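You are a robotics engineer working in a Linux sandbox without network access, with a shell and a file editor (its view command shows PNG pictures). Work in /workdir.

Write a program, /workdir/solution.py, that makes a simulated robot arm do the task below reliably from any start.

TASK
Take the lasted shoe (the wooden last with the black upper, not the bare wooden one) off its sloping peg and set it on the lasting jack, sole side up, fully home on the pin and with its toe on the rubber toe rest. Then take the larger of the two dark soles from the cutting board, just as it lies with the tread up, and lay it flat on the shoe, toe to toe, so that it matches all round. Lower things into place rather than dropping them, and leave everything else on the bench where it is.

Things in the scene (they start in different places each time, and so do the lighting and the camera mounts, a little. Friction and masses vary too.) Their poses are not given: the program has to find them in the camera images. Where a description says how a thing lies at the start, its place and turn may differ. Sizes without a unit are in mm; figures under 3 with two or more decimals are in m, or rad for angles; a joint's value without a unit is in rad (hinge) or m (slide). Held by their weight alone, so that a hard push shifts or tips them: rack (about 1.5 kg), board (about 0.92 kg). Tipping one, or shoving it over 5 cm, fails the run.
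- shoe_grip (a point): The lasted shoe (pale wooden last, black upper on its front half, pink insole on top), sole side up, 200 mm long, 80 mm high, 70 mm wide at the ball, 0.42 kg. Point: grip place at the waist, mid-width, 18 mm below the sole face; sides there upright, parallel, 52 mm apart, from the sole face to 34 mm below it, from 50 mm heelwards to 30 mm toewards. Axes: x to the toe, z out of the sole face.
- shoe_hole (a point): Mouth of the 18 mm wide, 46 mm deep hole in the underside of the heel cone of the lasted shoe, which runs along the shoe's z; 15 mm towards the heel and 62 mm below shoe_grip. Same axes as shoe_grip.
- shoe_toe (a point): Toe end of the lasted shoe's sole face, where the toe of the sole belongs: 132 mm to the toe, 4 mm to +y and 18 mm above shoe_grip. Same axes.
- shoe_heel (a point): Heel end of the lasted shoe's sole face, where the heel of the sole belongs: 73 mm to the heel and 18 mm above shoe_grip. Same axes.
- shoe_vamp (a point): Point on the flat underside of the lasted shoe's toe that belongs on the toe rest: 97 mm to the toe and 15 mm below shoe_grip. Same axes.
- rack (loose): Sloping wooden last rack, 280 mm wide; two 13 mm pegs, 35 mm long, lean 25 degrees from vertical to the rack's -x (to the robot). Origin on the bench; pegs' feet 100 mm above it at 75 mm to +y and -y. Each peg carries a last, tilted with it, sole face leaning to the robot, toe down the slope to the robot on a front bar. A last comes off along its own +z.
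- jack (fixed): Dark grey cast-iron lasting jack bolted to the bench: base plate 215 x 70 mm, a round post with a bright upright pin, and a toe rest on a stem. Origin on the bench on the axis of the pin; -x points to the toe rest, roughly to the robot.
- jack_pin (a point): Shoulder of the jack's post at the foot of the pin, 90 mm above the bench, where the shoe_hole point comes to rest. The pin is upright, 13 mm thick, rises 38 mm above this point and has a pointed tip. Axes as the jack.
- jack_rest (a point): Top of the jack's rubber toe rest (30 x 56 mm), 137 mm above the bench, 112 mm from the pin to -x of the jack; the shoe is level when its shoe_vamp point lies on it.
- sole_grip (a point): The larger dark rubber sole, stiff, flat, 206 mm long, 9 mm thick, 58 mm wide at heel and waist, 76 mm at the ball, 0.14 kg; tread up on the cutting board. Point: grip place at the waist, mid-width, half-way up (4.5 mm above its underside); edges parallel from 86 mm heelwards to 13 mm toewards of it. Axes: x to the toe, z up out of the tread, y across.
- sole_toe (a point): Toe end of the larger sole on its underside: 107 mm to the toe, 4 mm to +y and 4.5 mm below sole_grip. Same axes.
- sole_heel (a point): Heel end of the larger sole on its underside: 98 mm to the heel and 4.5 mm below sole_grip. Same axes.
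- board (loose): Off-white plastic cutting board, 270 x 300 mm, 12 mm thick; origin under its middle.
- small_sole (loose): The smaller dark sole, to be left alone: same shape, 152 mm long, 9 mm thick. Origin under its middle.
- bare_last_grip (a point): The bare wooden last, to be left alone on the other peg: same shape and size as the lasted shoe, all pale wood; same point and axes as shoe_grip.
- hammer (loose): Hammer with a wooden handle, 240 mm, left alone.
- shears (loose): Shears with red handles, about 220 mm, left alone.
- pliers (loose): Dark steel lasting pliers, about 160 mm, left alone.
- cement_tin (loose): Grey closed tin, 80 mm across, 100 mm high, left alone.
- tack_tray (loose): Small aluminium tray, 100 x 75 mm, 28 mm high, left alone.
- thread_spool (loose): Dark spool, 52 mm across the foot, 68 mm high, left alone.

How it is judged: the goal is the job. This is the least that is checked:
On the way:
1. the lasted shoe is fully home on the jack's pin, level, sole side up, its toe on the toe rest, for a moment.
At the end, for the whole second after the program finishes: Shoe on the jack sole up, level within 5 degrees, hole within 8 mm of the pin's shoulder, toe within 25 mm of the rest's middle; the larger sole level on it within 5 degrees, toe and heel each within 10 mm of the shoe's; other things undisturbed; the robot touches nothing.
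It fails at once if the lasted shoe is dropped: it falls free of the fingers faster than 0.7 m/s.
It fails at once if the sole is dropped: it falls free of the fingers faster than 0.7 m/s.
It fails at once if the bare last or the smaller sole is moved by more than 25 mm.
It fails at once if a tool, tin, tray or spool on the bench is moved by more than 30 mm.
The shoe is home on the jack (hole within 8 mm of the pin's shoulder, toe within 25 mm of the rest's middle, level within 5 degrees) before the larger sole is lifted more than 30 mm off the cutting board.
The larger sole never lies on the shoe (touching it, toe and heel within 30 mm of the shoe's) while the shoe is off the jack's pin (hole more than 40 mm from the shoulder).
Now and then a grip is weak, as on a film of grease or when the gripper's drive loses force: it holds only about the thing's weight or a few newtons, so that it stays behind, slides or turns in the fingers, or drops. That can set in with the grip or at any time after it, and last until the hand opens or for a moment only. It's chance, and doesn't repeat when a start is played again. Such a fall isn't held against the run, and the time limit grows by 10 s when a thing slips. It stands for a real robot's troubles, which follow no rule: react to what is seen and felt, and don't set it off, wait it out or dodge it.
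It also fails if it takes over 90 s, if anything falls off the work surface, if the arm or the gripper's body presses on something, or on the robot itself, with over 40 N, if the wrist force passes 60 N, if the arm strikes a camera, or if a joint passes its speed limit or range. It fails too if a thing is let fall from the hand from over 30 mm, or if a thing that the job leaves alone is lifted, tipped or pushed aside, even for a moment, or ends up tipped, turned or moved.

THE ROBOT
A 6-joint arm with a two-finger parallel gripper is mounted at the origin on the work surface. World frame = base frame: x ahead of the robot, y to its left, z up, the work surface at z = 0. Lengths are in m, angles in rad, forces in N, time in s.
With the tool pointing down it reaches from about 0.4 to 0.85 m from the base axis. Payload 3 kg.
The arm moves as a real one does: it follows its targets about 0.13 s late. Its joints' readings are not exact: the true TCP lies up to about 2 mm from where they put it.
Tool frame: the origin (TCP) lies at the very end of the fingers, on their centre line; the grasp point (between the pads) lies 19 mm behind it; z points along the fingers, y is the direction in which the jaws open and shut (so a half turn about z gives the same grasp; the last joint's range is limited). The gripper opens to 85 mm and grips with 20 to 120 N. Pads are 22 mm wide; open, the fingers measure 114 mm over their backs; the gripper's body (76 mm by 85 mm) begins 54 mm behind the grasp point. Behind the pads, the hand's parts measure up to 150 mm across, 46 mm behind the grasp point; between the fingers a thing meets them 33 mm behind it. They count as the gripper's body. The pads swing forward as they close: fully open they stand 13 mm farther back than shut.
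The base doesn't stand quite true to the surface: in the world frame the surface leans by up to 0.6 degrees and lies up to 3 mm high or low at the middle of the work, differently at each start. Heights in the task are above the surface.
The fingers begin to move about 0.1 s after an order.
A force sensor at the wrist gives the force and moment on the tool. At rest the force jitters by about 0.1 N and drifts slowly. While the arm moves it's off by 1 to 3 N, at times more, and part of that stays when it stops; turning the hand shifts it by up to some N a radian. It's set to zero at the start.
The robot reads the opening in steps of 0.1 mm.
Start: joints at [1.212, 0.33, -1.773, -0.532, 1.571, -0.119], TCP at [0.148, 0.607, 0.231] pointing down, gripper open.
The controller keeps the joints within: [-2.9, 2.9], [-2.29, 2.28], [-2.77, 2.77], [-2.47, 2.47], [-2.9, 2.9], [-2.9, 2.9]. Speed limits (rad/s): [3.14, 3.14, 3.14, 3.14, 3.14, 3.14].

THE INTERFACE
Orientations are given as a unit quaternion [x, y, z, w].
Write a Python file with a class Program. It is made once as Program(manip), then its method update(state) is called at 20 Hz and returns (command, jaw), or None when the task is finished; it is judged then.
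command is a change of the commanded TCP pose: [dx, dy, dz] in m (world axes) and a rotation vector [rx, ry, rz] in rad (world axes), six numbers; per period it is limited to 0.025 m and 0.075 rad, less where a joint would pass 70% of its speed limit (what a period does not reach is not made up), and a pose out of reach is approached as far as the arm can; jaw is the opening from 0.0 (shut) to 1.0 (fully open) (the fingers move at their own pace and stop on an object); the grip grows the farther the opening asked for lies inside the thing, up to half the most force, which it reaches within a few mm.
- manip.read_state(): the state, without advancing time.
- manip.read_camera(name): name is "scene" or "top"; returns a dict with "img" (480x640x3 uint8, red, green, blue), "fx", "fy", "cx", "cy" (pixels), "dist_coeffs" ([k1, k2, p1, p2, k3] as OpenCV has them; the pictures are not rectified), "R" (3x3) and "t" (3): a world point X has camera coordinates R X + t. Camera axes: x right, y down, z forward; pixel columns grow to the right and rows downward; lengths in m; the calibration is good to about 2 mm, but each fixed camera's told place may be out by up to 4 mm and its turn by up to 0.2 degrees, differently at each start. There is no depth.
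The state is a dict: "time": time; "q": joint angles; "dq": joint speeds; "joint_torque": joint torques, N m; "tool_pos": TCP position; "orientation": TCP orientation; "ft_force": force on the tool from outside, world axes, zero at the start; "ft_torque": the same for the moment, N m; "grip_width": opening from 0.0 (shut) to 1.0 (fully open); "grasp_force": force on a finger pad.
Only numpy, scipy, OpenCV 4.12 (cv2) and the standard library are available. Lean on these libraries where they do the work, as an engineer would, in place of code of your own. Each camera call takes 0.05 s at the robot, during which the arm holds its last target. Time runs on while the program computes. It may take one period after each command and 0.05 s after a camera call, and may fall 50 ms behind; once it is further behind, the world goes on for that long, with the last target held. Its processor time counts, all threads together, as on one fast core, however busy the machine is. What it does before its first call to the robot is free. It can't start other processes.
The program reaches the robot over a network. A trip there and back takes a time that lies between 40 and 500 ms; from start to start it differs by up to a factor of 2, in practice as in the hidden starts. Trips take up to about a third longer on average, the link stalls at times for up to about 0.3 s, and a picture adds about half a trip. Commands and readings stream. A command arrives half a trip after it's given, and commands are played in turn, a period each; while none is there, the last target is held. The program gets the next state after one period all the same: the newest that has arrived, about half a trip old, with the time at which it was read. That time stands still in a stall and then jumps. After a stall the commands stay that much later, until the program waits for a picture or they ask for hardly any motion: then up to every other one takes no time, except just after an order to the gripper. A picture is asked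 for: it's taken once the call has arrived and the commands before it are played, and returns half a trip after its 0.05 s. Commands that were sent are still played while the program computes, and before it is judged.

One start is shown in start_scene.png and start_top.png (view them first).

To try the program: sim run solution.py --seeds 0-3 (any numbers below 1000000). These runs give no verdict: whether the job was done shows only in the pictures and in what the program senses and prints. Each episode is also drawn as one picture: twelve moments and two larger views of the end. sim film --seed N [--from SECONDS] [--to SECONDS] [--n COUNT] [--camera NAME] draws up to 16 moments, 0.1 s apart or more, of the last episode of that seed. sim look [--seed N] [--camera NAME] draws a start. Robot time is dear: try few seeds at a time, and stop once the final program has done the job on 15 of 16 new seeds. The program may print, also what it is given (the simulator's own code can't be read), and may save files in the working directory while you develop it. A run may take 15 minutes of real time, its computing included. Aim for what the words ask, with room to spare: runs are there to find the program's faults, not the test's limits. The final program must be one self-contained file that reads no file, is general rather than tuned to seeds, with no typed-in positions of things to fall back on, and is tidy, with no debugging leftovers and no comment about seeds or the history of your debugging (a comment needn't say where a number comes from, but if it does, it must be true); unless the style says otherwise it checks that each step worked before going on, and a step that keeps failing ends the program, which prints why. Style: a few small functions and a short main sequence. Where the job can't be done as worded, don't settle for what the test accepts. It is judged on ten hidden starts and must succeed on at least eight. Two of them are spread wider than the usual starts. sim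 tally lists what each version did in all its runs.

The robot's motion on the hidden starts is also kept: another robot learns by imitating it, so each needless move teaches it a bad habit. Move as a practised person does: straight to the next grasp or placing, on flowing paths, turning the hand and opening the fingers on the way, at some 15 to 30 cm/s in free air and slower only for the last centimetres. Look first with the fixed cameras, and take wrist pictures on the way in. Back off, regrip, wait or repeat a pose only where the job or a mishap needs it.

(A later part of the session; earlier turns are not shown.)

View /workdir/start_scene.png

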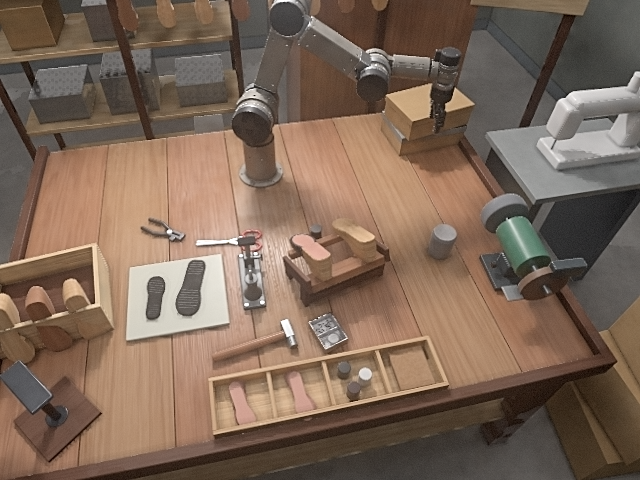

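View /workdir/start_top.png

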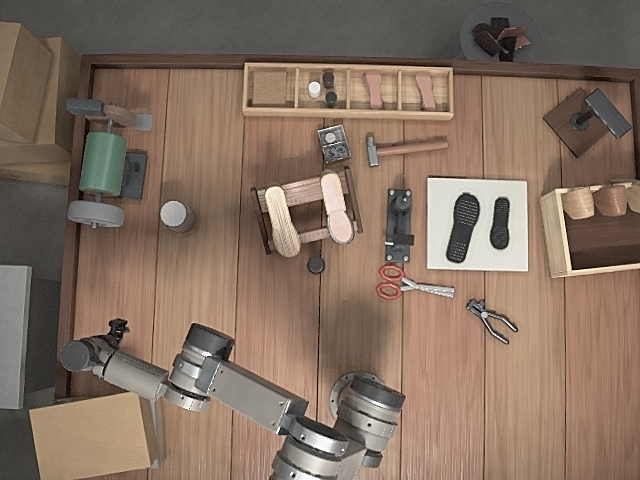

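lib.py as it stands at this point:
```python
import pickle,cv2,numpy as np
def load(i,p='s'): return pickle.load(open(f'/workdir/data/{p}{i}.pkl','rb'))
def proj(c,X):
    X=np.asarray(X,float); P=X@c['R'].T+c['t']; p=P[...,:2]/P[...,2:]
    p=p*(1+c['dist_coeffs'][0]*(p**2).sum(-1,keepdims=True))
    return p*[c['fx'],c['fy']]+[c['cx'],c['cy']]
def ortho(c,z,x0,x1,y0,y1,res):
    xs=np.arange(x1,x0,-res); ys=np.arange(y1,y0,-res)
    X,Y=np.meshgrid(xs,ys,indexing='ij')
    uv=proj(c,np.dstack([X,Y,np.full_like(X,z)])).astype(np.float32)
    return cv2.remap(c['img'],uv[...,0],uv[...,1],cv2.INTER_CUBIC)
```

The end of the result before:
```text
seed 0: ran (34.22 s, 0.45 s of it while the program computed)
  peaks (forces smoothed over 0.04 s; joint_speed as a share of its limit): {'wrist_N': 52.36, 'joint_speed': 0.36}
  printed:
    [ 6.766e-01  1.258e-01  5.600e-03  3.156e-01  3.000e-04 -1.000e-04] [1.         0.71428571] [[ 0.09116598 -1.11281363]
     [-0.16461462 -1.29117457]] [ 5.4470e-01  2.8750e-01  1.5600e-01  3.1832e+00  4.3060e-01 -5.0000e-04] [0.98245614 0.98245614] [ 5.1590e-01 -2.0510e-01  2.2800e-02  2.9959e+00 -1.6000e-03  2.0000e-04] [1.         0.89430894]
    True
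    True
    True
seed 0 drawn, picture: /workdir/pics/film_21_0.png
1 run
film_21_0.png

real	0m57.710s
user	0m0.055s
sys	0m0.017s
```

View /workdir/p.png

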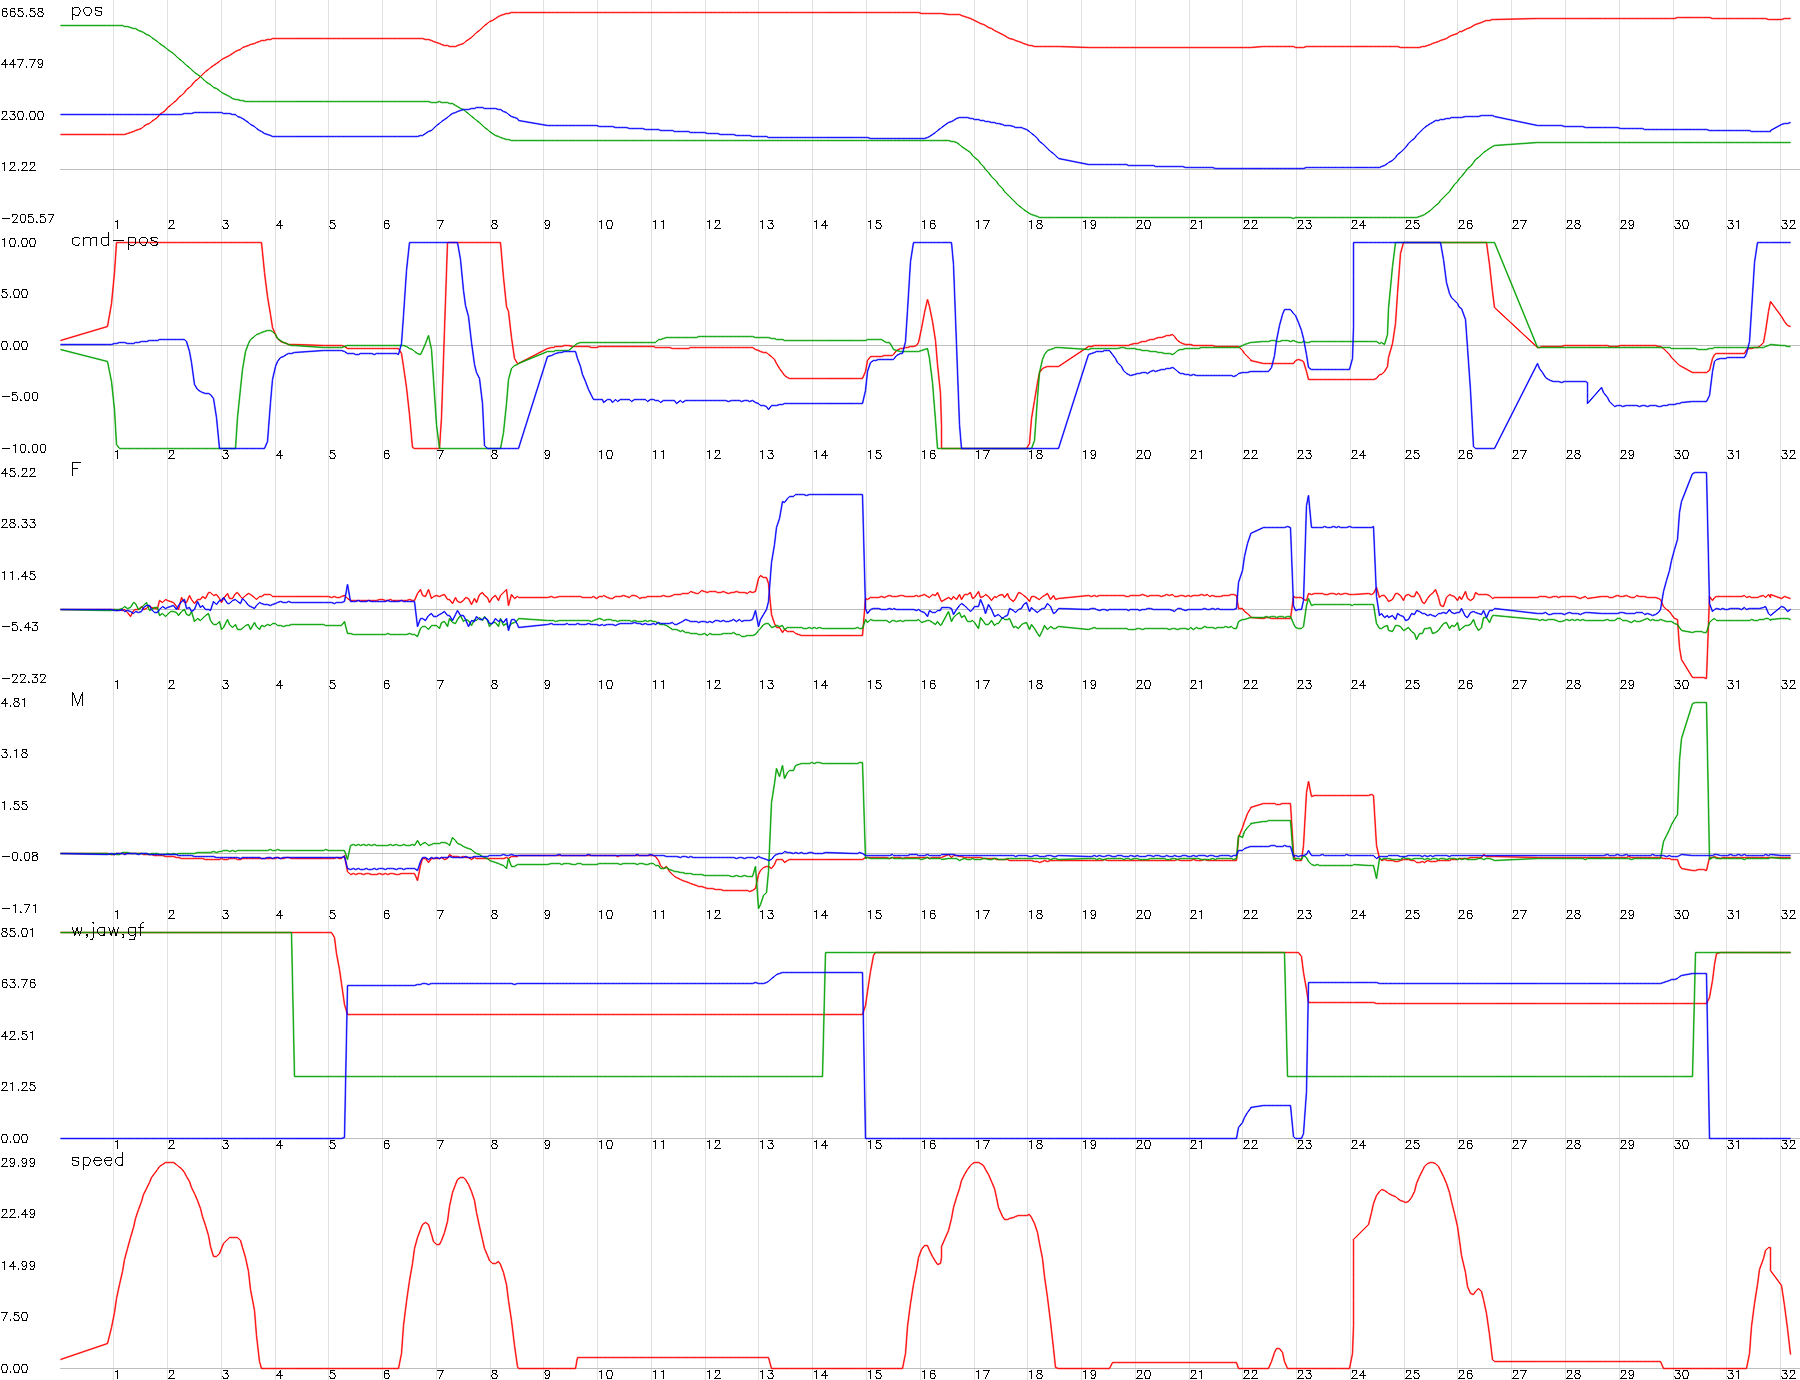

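View /workdir/pics/film_21_0.png

```bash
cd /workdir; cat > pv.py <<'E'
from lib import *
import sys
def crop(c,X,r=48,f=4):
    u,v=proj(c,X); return cv2.resize(cv2.getRectSubPix(c['img'],(2*r,2*r),(float(u),float(v))),None,fx=f,fy=f,interpolation=cv2.INTER_CUBIC)[...,::-1]
if __name__=='__main__':
  P=load(sys.argv[1],'r')['pics'][2:]
  rows=[np.hstack([crop(c,st['tool_pos']-[.02,0,.02],50,3) for n,k,c,st in P if n==cam]) for cam in ('top','scene')]
  cv2.imwrite('a.png',np.vstack(rows))
E
python3 pv.py 0; python3 -c "
from lib import *
np.set_printoptions(precision=2,suppress=True,linewidth=200)
L=load(0,'r')['log'];c=L[0][0]['tool_pos'].copy()
for s,r in L[:-1]:
  c+=r[0][:3];t=s['time']
  if 4.9<t<5.5 or 12.7<t<13.6 or 21.7<t<23.4 or 24.2<t<24.6 or 29.6<t<30.8: print('%.2f'%t,c*1e3,s['tool_pos']*1e3,s['ft_force'],s['ft_torque'],'%.1f %.1f'%(s['grip_width']*85,s['grasp_force']),r[1])
"
```

View /workdir/a.png

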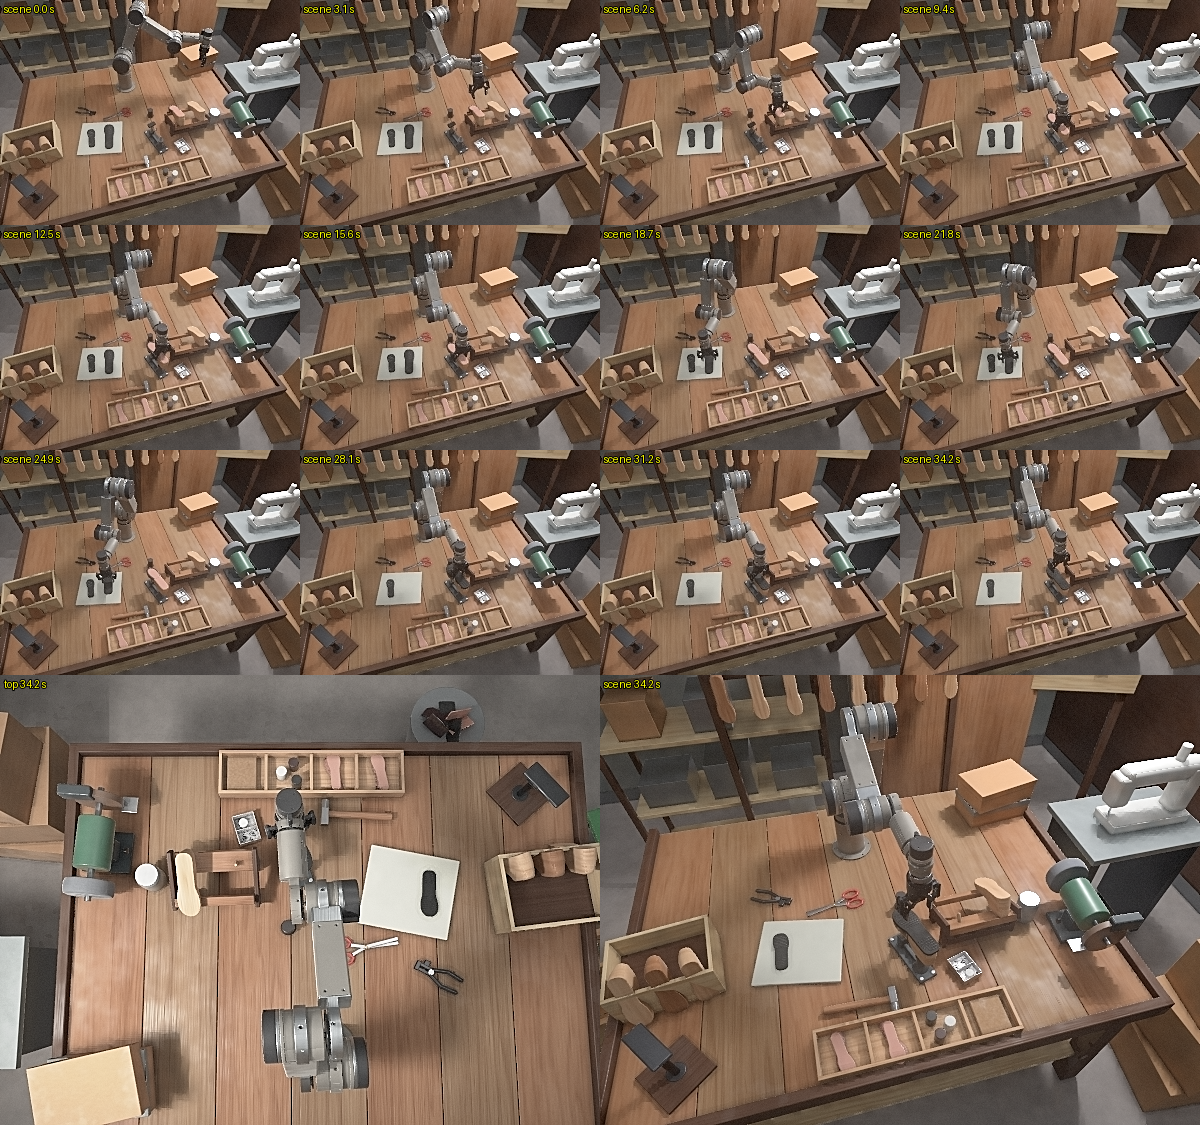

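```text
4.94 [553.49 287.89 136.93] [553.57 288.1  137.5 ] [ 4.35 -4.97  2.55] [-0.14  0.13 -0.13] 85.0 0.0 0.3
5.00 [553.49 287.89 136.93] [553.58 288.1  137.5 ] [ 4.24 -4.95  2.53] [-0.14  0.12 -0.12] 85.0 0.0 0.3
5.05 [553.49 287.89 136.93] [553.58 288.1  137.5 ] [ 4.17 -4.99  2.51] [-0.14  0.12 -0.12] 85.0 0.0 0.3
5.10 [553.49 287.89 136.93] [553.58 288.11 137.5 ] [ 4.37 -5.01  2.27] [-0.14  0.11 -0.13] 82.7 0.0 0.3
5.15 [553.49 287.89 136.93] [553.58 288.11 137.5 ] [ 4.19 -4.97  2.39] [-0.13  0.12 -0.13] 76.1 0.0 0.3
5.20 [553.49 287.89 136.93] [553.58 288.11 137.5 ] [ 4.2  -4.98  2.33] [-0.13  0.12 -0.11] 69.5 0.0 0.3
5.24 [553.49 287.89 136.93] [553.58 288.11 137.5 ] [ 4.25 -5.    2.48] [-0.14  0.12 -0.12] 63.6 0.0 0.3
5.30 [553.49 287.89 136.93] [553.64 288.04 137.53] [ 4.62 -3.91  2.73] [-0.04  0.12 -0.08] 55.2 0.0 0.3
5.34 [553.49 287.89 136.93] [553.84 287.9  137.76] [ 3.71 -7.59  8.21] [-0.55 -0.19 -0.45] 51.0 63.1 0.3
5.40 [553.49 287.89 136.93] [553.86 287.91 137.8 ] [ 3.17 -7.88  2.61] [-0.65  0.27 -0.48] 51.0 62.7 0.3
5.45 [553.49 287.89 136.93] [553.86 287.91 137.8 ] [ 3.16 -7.95  2.89] [-0.63  0.29 -0.47] 51.0 62.7 0.3
12.73 [662.3  121.17 137.36] [662.57 120.38 142.73] [ 5.77 -8.66 -3.4 ] [-1.17 -0.69 -0.14] 51.0 63.7 0.3
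12.78 [662.3  121.17 136.61] [662.57 120.37 141.98] [ 5.53 -8.29 -3.4 ] [-1.16 -0.72 -0.11] 51.0 63.7 0.3
12.82 [662.3  121.17 135.86] [662.57 120.37 141.36] [ 5.91 -8.39 -3.62] [-1.18 -0.71 -0.12] 51.0 63.7 0.3
12.88 [662.3  121.17 135.11] [662.57 120.38 140.48] [ 5.86 -8.36 -3.22] [-1.17 -0.71 -0.12] 51.0 63.7 0.3
12.93 [662.3  121.17 134.36] [662.69 120.39 139.91] [ 5.96 -8.05 -0.28] [-1.11 -0.4  -0.13] 51.0 64.1 0.3
12.98 [662.3  121.17 133.61] [662.8  120.43 139.31] [10.3  -6.71 -5.5 ] [-0.65 -1.71 -0.07] 51.0 63.6 0.3
13.03 [662.3  121.17 132.86] [662.91 120.45 138.75] [11.31 -5.94 -3.15] [-0.52 -1.61 -0.1 ] 51.0 63.7 0.3
13.08 [662.3  121.17 132.11] [663.01 120.46 138.03] [10.59 -4.88 -1.62] [-0.43 -1.3  -0.16] 51.0 63.9 0.3
13.13 [662.3  121.17 131.36] [663.07 120.47 137.36] [10.56 -4.6   0.  ] [-0.39 -1.23 -0.18] 51.0 64.1 0.3
13.18 [662.3  121.17 130.61] [663.18 120.49 136.92] [ 8.67 -4.39  2.69] [-0.4  -0.55 -0.21] 51.0 64.5 0.3
13.23 [662.3  121.17 130.61] [663.39 120.51 136.5 ] [-1.47 -5.64 15.61] [-0.45  1.62 -0.17] 51.0 66.0 0.3
13.28 [662.3  121.17 130.61] [663.72 120.55 136.46] [-4.41 -5.53 21.33] [-0.33  2.23 -0.03] 51.0 66.7 0.3
13.33 [662.3  121.17 130.61] [664.12 120.59 136.44] [-5.84 -5.11 26.99] [-0.18  2.69 -0.01] 51.0 67.4 0.3
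13.38 [662.3  121.17 130.61] [664.54 120.61 136.37] [-5.84 -5.56 29.93] [-0.17  2.44  0.  ] 51.0 67.8 0.3
13.43 [662.3  121.17 130.61] [664.98 120.66 136.35] [-7.43 -5.22 35.44] [-0.16  2.81  0.  ] 51.0 68.4 0.3
13.47 [662.3  121.17 130.61] [665.27 120.72 136.33] [-6.38 -6.39 35.21] [-0.28  2.38  0.07] 51.0 68.3 0.3
13.53 [662.3  121.17 130.61] [665.47 120.76 136.33] [-6.98 -5.73 36.67] [-0.22  2.58  0.05] 51.0 68.4 0.3
13.57 [662.3  121.17 130.61] [665.53 120.76 136.32] [-7.12 -5.89 37.03] [-0.17  2.64  0.04] 51.0 68.4 0.3
21.73 [ 515.86 -205.14    0.77] [ 515.97 -204.88    3.74] [ 4.74 -5.85  0.12] [-0.21 -0.14 -0.06] 76.5 0.0 0.9
21.78 [ 515.86 -205.14    0.37] [ 515.97 -204.88    3.34] [ 4.9  -5.57  0.18] [-0.2  -0.15 -0.07] 76.5 0.0 0.9
21.82 [ 515.86 -205.14   -0.03] [ 515.97 -204.88    3.01] [ 5.2  -5.93  0.04] [-0.2  -0.16 -0.05] 76.5 0.0 0.9
21.88 [ 515.86 -205.14   -0.43] [ 515.97 -204.88    2.54] [ 4.71 -5.98  0.38] [-0.2  -0.16 -0.06] 76.5 0.0 0.9
21.93 [ 515.86 -205.14   -0.43] [ 516.05 -204.9     2.31] [ 0.62 -3.83  8.87] [0.51 0.58 0.11] 76.5 4.2 0.9
21.98 [ 515.86 -205.14   -0.43] [ 516.37 -205.06    2.28] [ 0.39 -3.3  12.83] [0.84 0.52 0.12] 76.5 6.3 0.9
22.03 [ 515.86 -205.14   -0.43] [ 516.68 -205.17    2.24] [-0.6  -3.   17.36] [1.02 0.7  0.16] 76.5 8.5 0.9
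22.08 [ 515.86 -205.14   -0.43] [ 516.98 -205.29    2.21] [-1.26 -2.96 21.64] [1.27 0.84 0.19] 76.5 10.6 0.9
22.13 [ 515.86 -205.14   -0.43] [ 517.27 -205.4     2.18] [-2.06 -2.64 24.61] [1.44 0.94 0.22] 76.5 12.2 0.9
22.15 [ 515.86 -205.14   -0.43] [ 517.35 -205.42    2.18] [-2.33 -2.41 24.91] [1.48 0.96 0.23] 76.5 12.5 0.9
22.15 [ 515.86 -205.14   -0.43] [ 517.35 -205.42    2.18] [-2.33 -2.41 24.91] [1.48 0.96 0.23] 76.5 12.5 0.9
22.15 [ 515.86 -205.14   -0.43] [ 517.35 -205.42    2.18] [-2.33 -2.41 24.91] [1.48 0.96 0.23] 76.5 12.5 0.9
22.15 [ 515.86 -205.14   -0.43] [ 517.35 -205.42    2.18] [-2.33 -2.41 24.91] [1.48 0.96 0.23] 76.5 12.5 0.9
22.38 [ 515.86 -205.14   -0.43] [ 517.62 -205.53    2.17] [-2.71 -2.38 26.99] [1.59 1.04 0.25] 76.5 13.4 0.9
22.43 [ 515.86 -205.14   -0.43] [ 517.62 -205.53    2.17] [-2.63 -2.24 27.15] [1.58 1.03 0.25] 76.5 13.4 0.9
22.48 [ 515.86 -205.14   -0.43] [ 517.63 -205.53    2.17] [-2.56 -2.32 27.04] [1.59 1.04 0.24] 76.5 13.4 0.9
22.53 [ 515.86 -205.14    0.02] [ 517.63 -205.53    2.17] [-2.73 -2.31 27.06] [1.6  1.04 0.25] 76.5 13.4 0.9
22.58 [ 515.86 -205.14    1.13] [ 517.63 -205.53    2.17] [-2.74 -2.28 27.06] [1.59 1.05 0.26] 76.5 13.5 0.9
22.62 [ 515.86 -205.14    2.57] [ 517.63 -205.53    2.17] [-2.71 -2.41 27.1 ] [1.57 1.05 0.24] 76.5 13.5 0.9
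22.68 [ 515.86 -205.14    4.02] [ 517.63 -205.53    2.17] [-2.7  -2.29 27.05] [1.58 1.05 0.25] 76.5 13.5 0.9
22.73 [ 515.86 -205.14    5.13] [ 517.63 -205.53    2.17] [-2.91 -2.14 27.12] [1.59 1.05 0.24] 76.5 13.5 0.9
22.77 [ 515.86 -205.14    5.57] [ 517.63 -205.53    2.17] [-2.78 -2.39 26.98] [1.58 1.05 0.25] 76.5 13.5 0.9
22.83 [ 515.86 -205.14    5.57] [ 517.63 -205.53    2.17] [-2.73 -2.25 27.23] [1.58 1.05 0.25] 76.5 13.5 0.3
22.88 [ 515.86 -205.14    5.57] [ 517.63 -205.53    2.17] [-2.65 -2.32 26.91] [1.58 1.04 0.25] 76.5 13.4 0.3
22.93 [ 515.86 -205.14    5.57] [ 517.64 -205.57    2.52] [ 4.56 -4.58  1.59] [ 0.02 -0.18 -0.07] 76.5 0.6 0.3
22.98 [ 515.86 -205.14    5.57] [ 517.39 -205.45    2.68] [ 4.12 -5.76 -0.35] [-0.2  -0.14 -0.06] 76.5 0.0 0.3
23.03 [ 515.86 -205.14    5.57] [ 517.29 -205.4     3.42] [ 4.21 -5.93  0.24] [-0.21 -0.14 -0.08] 76.5 0.0 0.3
23.08 [ 515.86 -205.14    5.57] [ 517.34 -205.42    4.2 ] [ 4.16 -5.97  0.19] [-0.21 -0.17 -0.05] 75.1 0.0 0.3
23.13 [ 515.86 -205.14    5.57] [ 517.47 -205.46    4.92] [ 3.42 -5.44  3.15] [ 0.26 -0.06 -0.06] 68.5 1.7 0.3
23.18 [ 515.86 -205.14    5.57] [ 518.47 -205.37    6.5 ] [ 3.09  1.42 34.17] [ 1.94 -0.11 -0.02] 61.4 19.1 0.3
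23.23 [ 515.86 -205.14    5.57] [ 519.21 -205.43    7.79] [ 5.27  3.63 37.54] [ 2.28 -0.25  0.1 ] 56.1 64.2 0.3
23.28 [ 515.86 -205.14    5.57] [ 519.21 -205.44    7.94] [ 5.13  1.55 27.09] [ 1.83 -0.34 -0.04] 55.8 64.3 0.3
23.33 [ 515.86 -205.14    5.57] [ 519.2  -205.44    7.94] [ 5.24  1.78 27.13] [ 1.85 -0.36 -0.04] 55.8 64.2 0.3
23.38 [ 515.86 -205.14    5.57] [ 519.21 -205.44    7.94] [ 5.25  1.71 27.1 ] [ 1.85 -0.35 -0.05] 55.8 64.2 0.3
24.33 [ 515.86 -205.14   49.1 ] [ 519.21 -205.44    7.94] [ 5.3   1.64 27.14] [ 1.85 -0.38 -0.04] 55.8 64.2 0.3
24.38 [ 515.86 -205.14   60.41] [ 519.21 -205.44    7.94] [ 5.17  1.62 27.03] [ 1.87 -0.37 -0.05] 55.8 64.2 0.3
24.43 [ 515.86 -205.14   72.41] [ 519.21 -205.44    7.94] [ 5.28  1.7  27.19] [ 1.85 -0.37 -0.05] 55.8 64.2 0.3
24.48 [ 515.86 -205.14   84.93] [ 519.09 -205.48    8.22] [ 7.46 -4.58  4.35] [ 0.28 -0.78 -0.16] 55.5 64.4 0.3
24.53 [ 515.86 -205.14   97.78] [ 518.71 -205.32    9.03] [ 4.21 -6.22 -1.99] [-0.16 -0.14 -0.08] 55.4 63.6 0.3
24.58 [ 515.86 -205.14  110.75] [ 518.74 -205.34   12.04] [ 4.83 -6.03 -1.17] [-0.21 -0.17 -0.07] 55.4 63.6 0.3
29.62 [638.54 113.41 163.11] [638.62 113.64 169.01] [ 3.97 -2.99 -1.75] [-0.11 -0.15 -0.03] 55.4 63.6 0.3
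29.68 [638.54 113.41 162.61] [638.62 113.64 168.52] [ 4.09 -3.38 -1.48] [-0.11 -0.15 -0.04] 55.4 63.6 0.3
29.73 [638.54 113.41 162.11] [638.64 113.64 168.03] [ 3.85 -3.32 -0.95] [-0.11 -0.13 -0.04] 55.4 63.7 0.3
29.77 [638.54 113.41 161.61] [638.68 113.64 167.6 ] [ 3.51 -3.05  0.11] [-0.1  -0.13 -0.04] 55.4 63.7 0.3
29.82 [638.54 113.41 161.61] [638.91 113.66 167.49] [ 1.17 -3.33  6.14] [-0.14  0.39 -0.05] 55.4 64.3 0.3
29.88 [638.54 113.41 161.61] [639.19 113.67 167.45] [ 0.26 -3.8   9.6 ] [-0.15  0.58 -0.07] 55.4 64.6 0.3
29.93 [638.54 113.41 161.61] [639.48 113.69 167.42] [-0.45 -3.85 12.77] [-0.16  0.76 -0.06] 55.4 64.9 0.3
29.98 [638.54 113.41 161.61] [639.75 113.71 167.39] [-1.45 -3.83 16.24] [-0.18  0.92 -0.07] 55.4 65.2 0.3
30.02 [638.54 113.41 161.61] [640.04 113.72 167.36] [-2.67 -4.38 19.8 ] [-0.16  1.09 -0.07] 55.4 65.5 0.3
30.07 [638.54 113.41 161.61] [640.32 113.74 167.33] [-3.15 -4.7  23.1 ] [-0.18  1.25 -0.08] 55.4 65.8 0.3
30.12 [638.54 113.41 161.61] [640.51 113.75 167.27] [-12.48  -5.84  31.79] [-0.37  2.94 -0.05] 55.4 66.6 0.3
30.15 [638.54 113.41 161.61] [640.57 113.76 167.24] [-16.37  -6.62  35.4 ] [-0.46  3.64 -0.03] 55.4 66.9 0.3
30.15 [638.54 113.41 161.61] [640.57 113.76 167.24] [-16.37  -6.62  35.4 ] [-0.46  3.64 -0.03] 55.4 66.9 0.3
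30.15 [638.54 113.41 161.61] [640.57 113.76 167.24] [-16.37  -6.62  35.4 ] [-0.46  3.64 -0.03] 55.4 66.9 0.3
30.15 [638.54 113.41 161.61] [640.57 113.76 167.24] [-16.37  -6.62  35.4 ] [-0.46  3.64 -0.03] 55.4 66.9 0.3
30.36 [638.54 113.41 161.61] [641.18 113.79 167.14] [-22.1   -7.32  44.85] [-0.52  4.77 -0.04] 55.4 67.8 0.3
30.43 [638.54 113.41 161.61] [641.22 113.8  167.14] [-22.1   -7.13  44.99] [-0.51  4.78 -0.05] 55.4 67.8 0.9
30.48 [638.54 113.41 161.61] [641.23 113.8  167.14] [-22.23  -7.19  45.02] [-0.5   4.78 -0.06] 55.4 67.8 0.9
30.52 [638.54 113.41 161.61] [641.23 113.8  167.14] [-22.22  -7.22  45.21] [-0.5   4.8  -0.05] 55.4 67.8 0.9
30.57 [638.54 113.41 161.61] [641.23 113.8  167.14] [-22.28  -7.29  45.17] [-0.5   4.79 -0.05] 55.4 67.8 0.9
30.62 [638.54 113.41 161.61] [641.23 113.8  167.14] [-22.32  -7.25  45.22] [-0.51  4.81 -0.06] 55.4 67.8 0.9
30.68 [638.54 113.41 161.61] [640.98 113.77 166.5 ] [ 4.43 -3.99  2.15] [-0.12 -0.16 -0.05] 57.9 0.0 0.9
30.73 [638.54 113.41 161.61] [639.83 113.71 164.14] [ 3.13 -3.02 -0.63] [-0.12 -0.12 -0.05] 64.8 0.0 0.9
30.77 [638.54 113.41 161.61] [639.45 113.69 163.25] [ 3.99 -2.87 -0.02] [-0.09 -0.12 -0.03] 71.7 0.0 0.9
```

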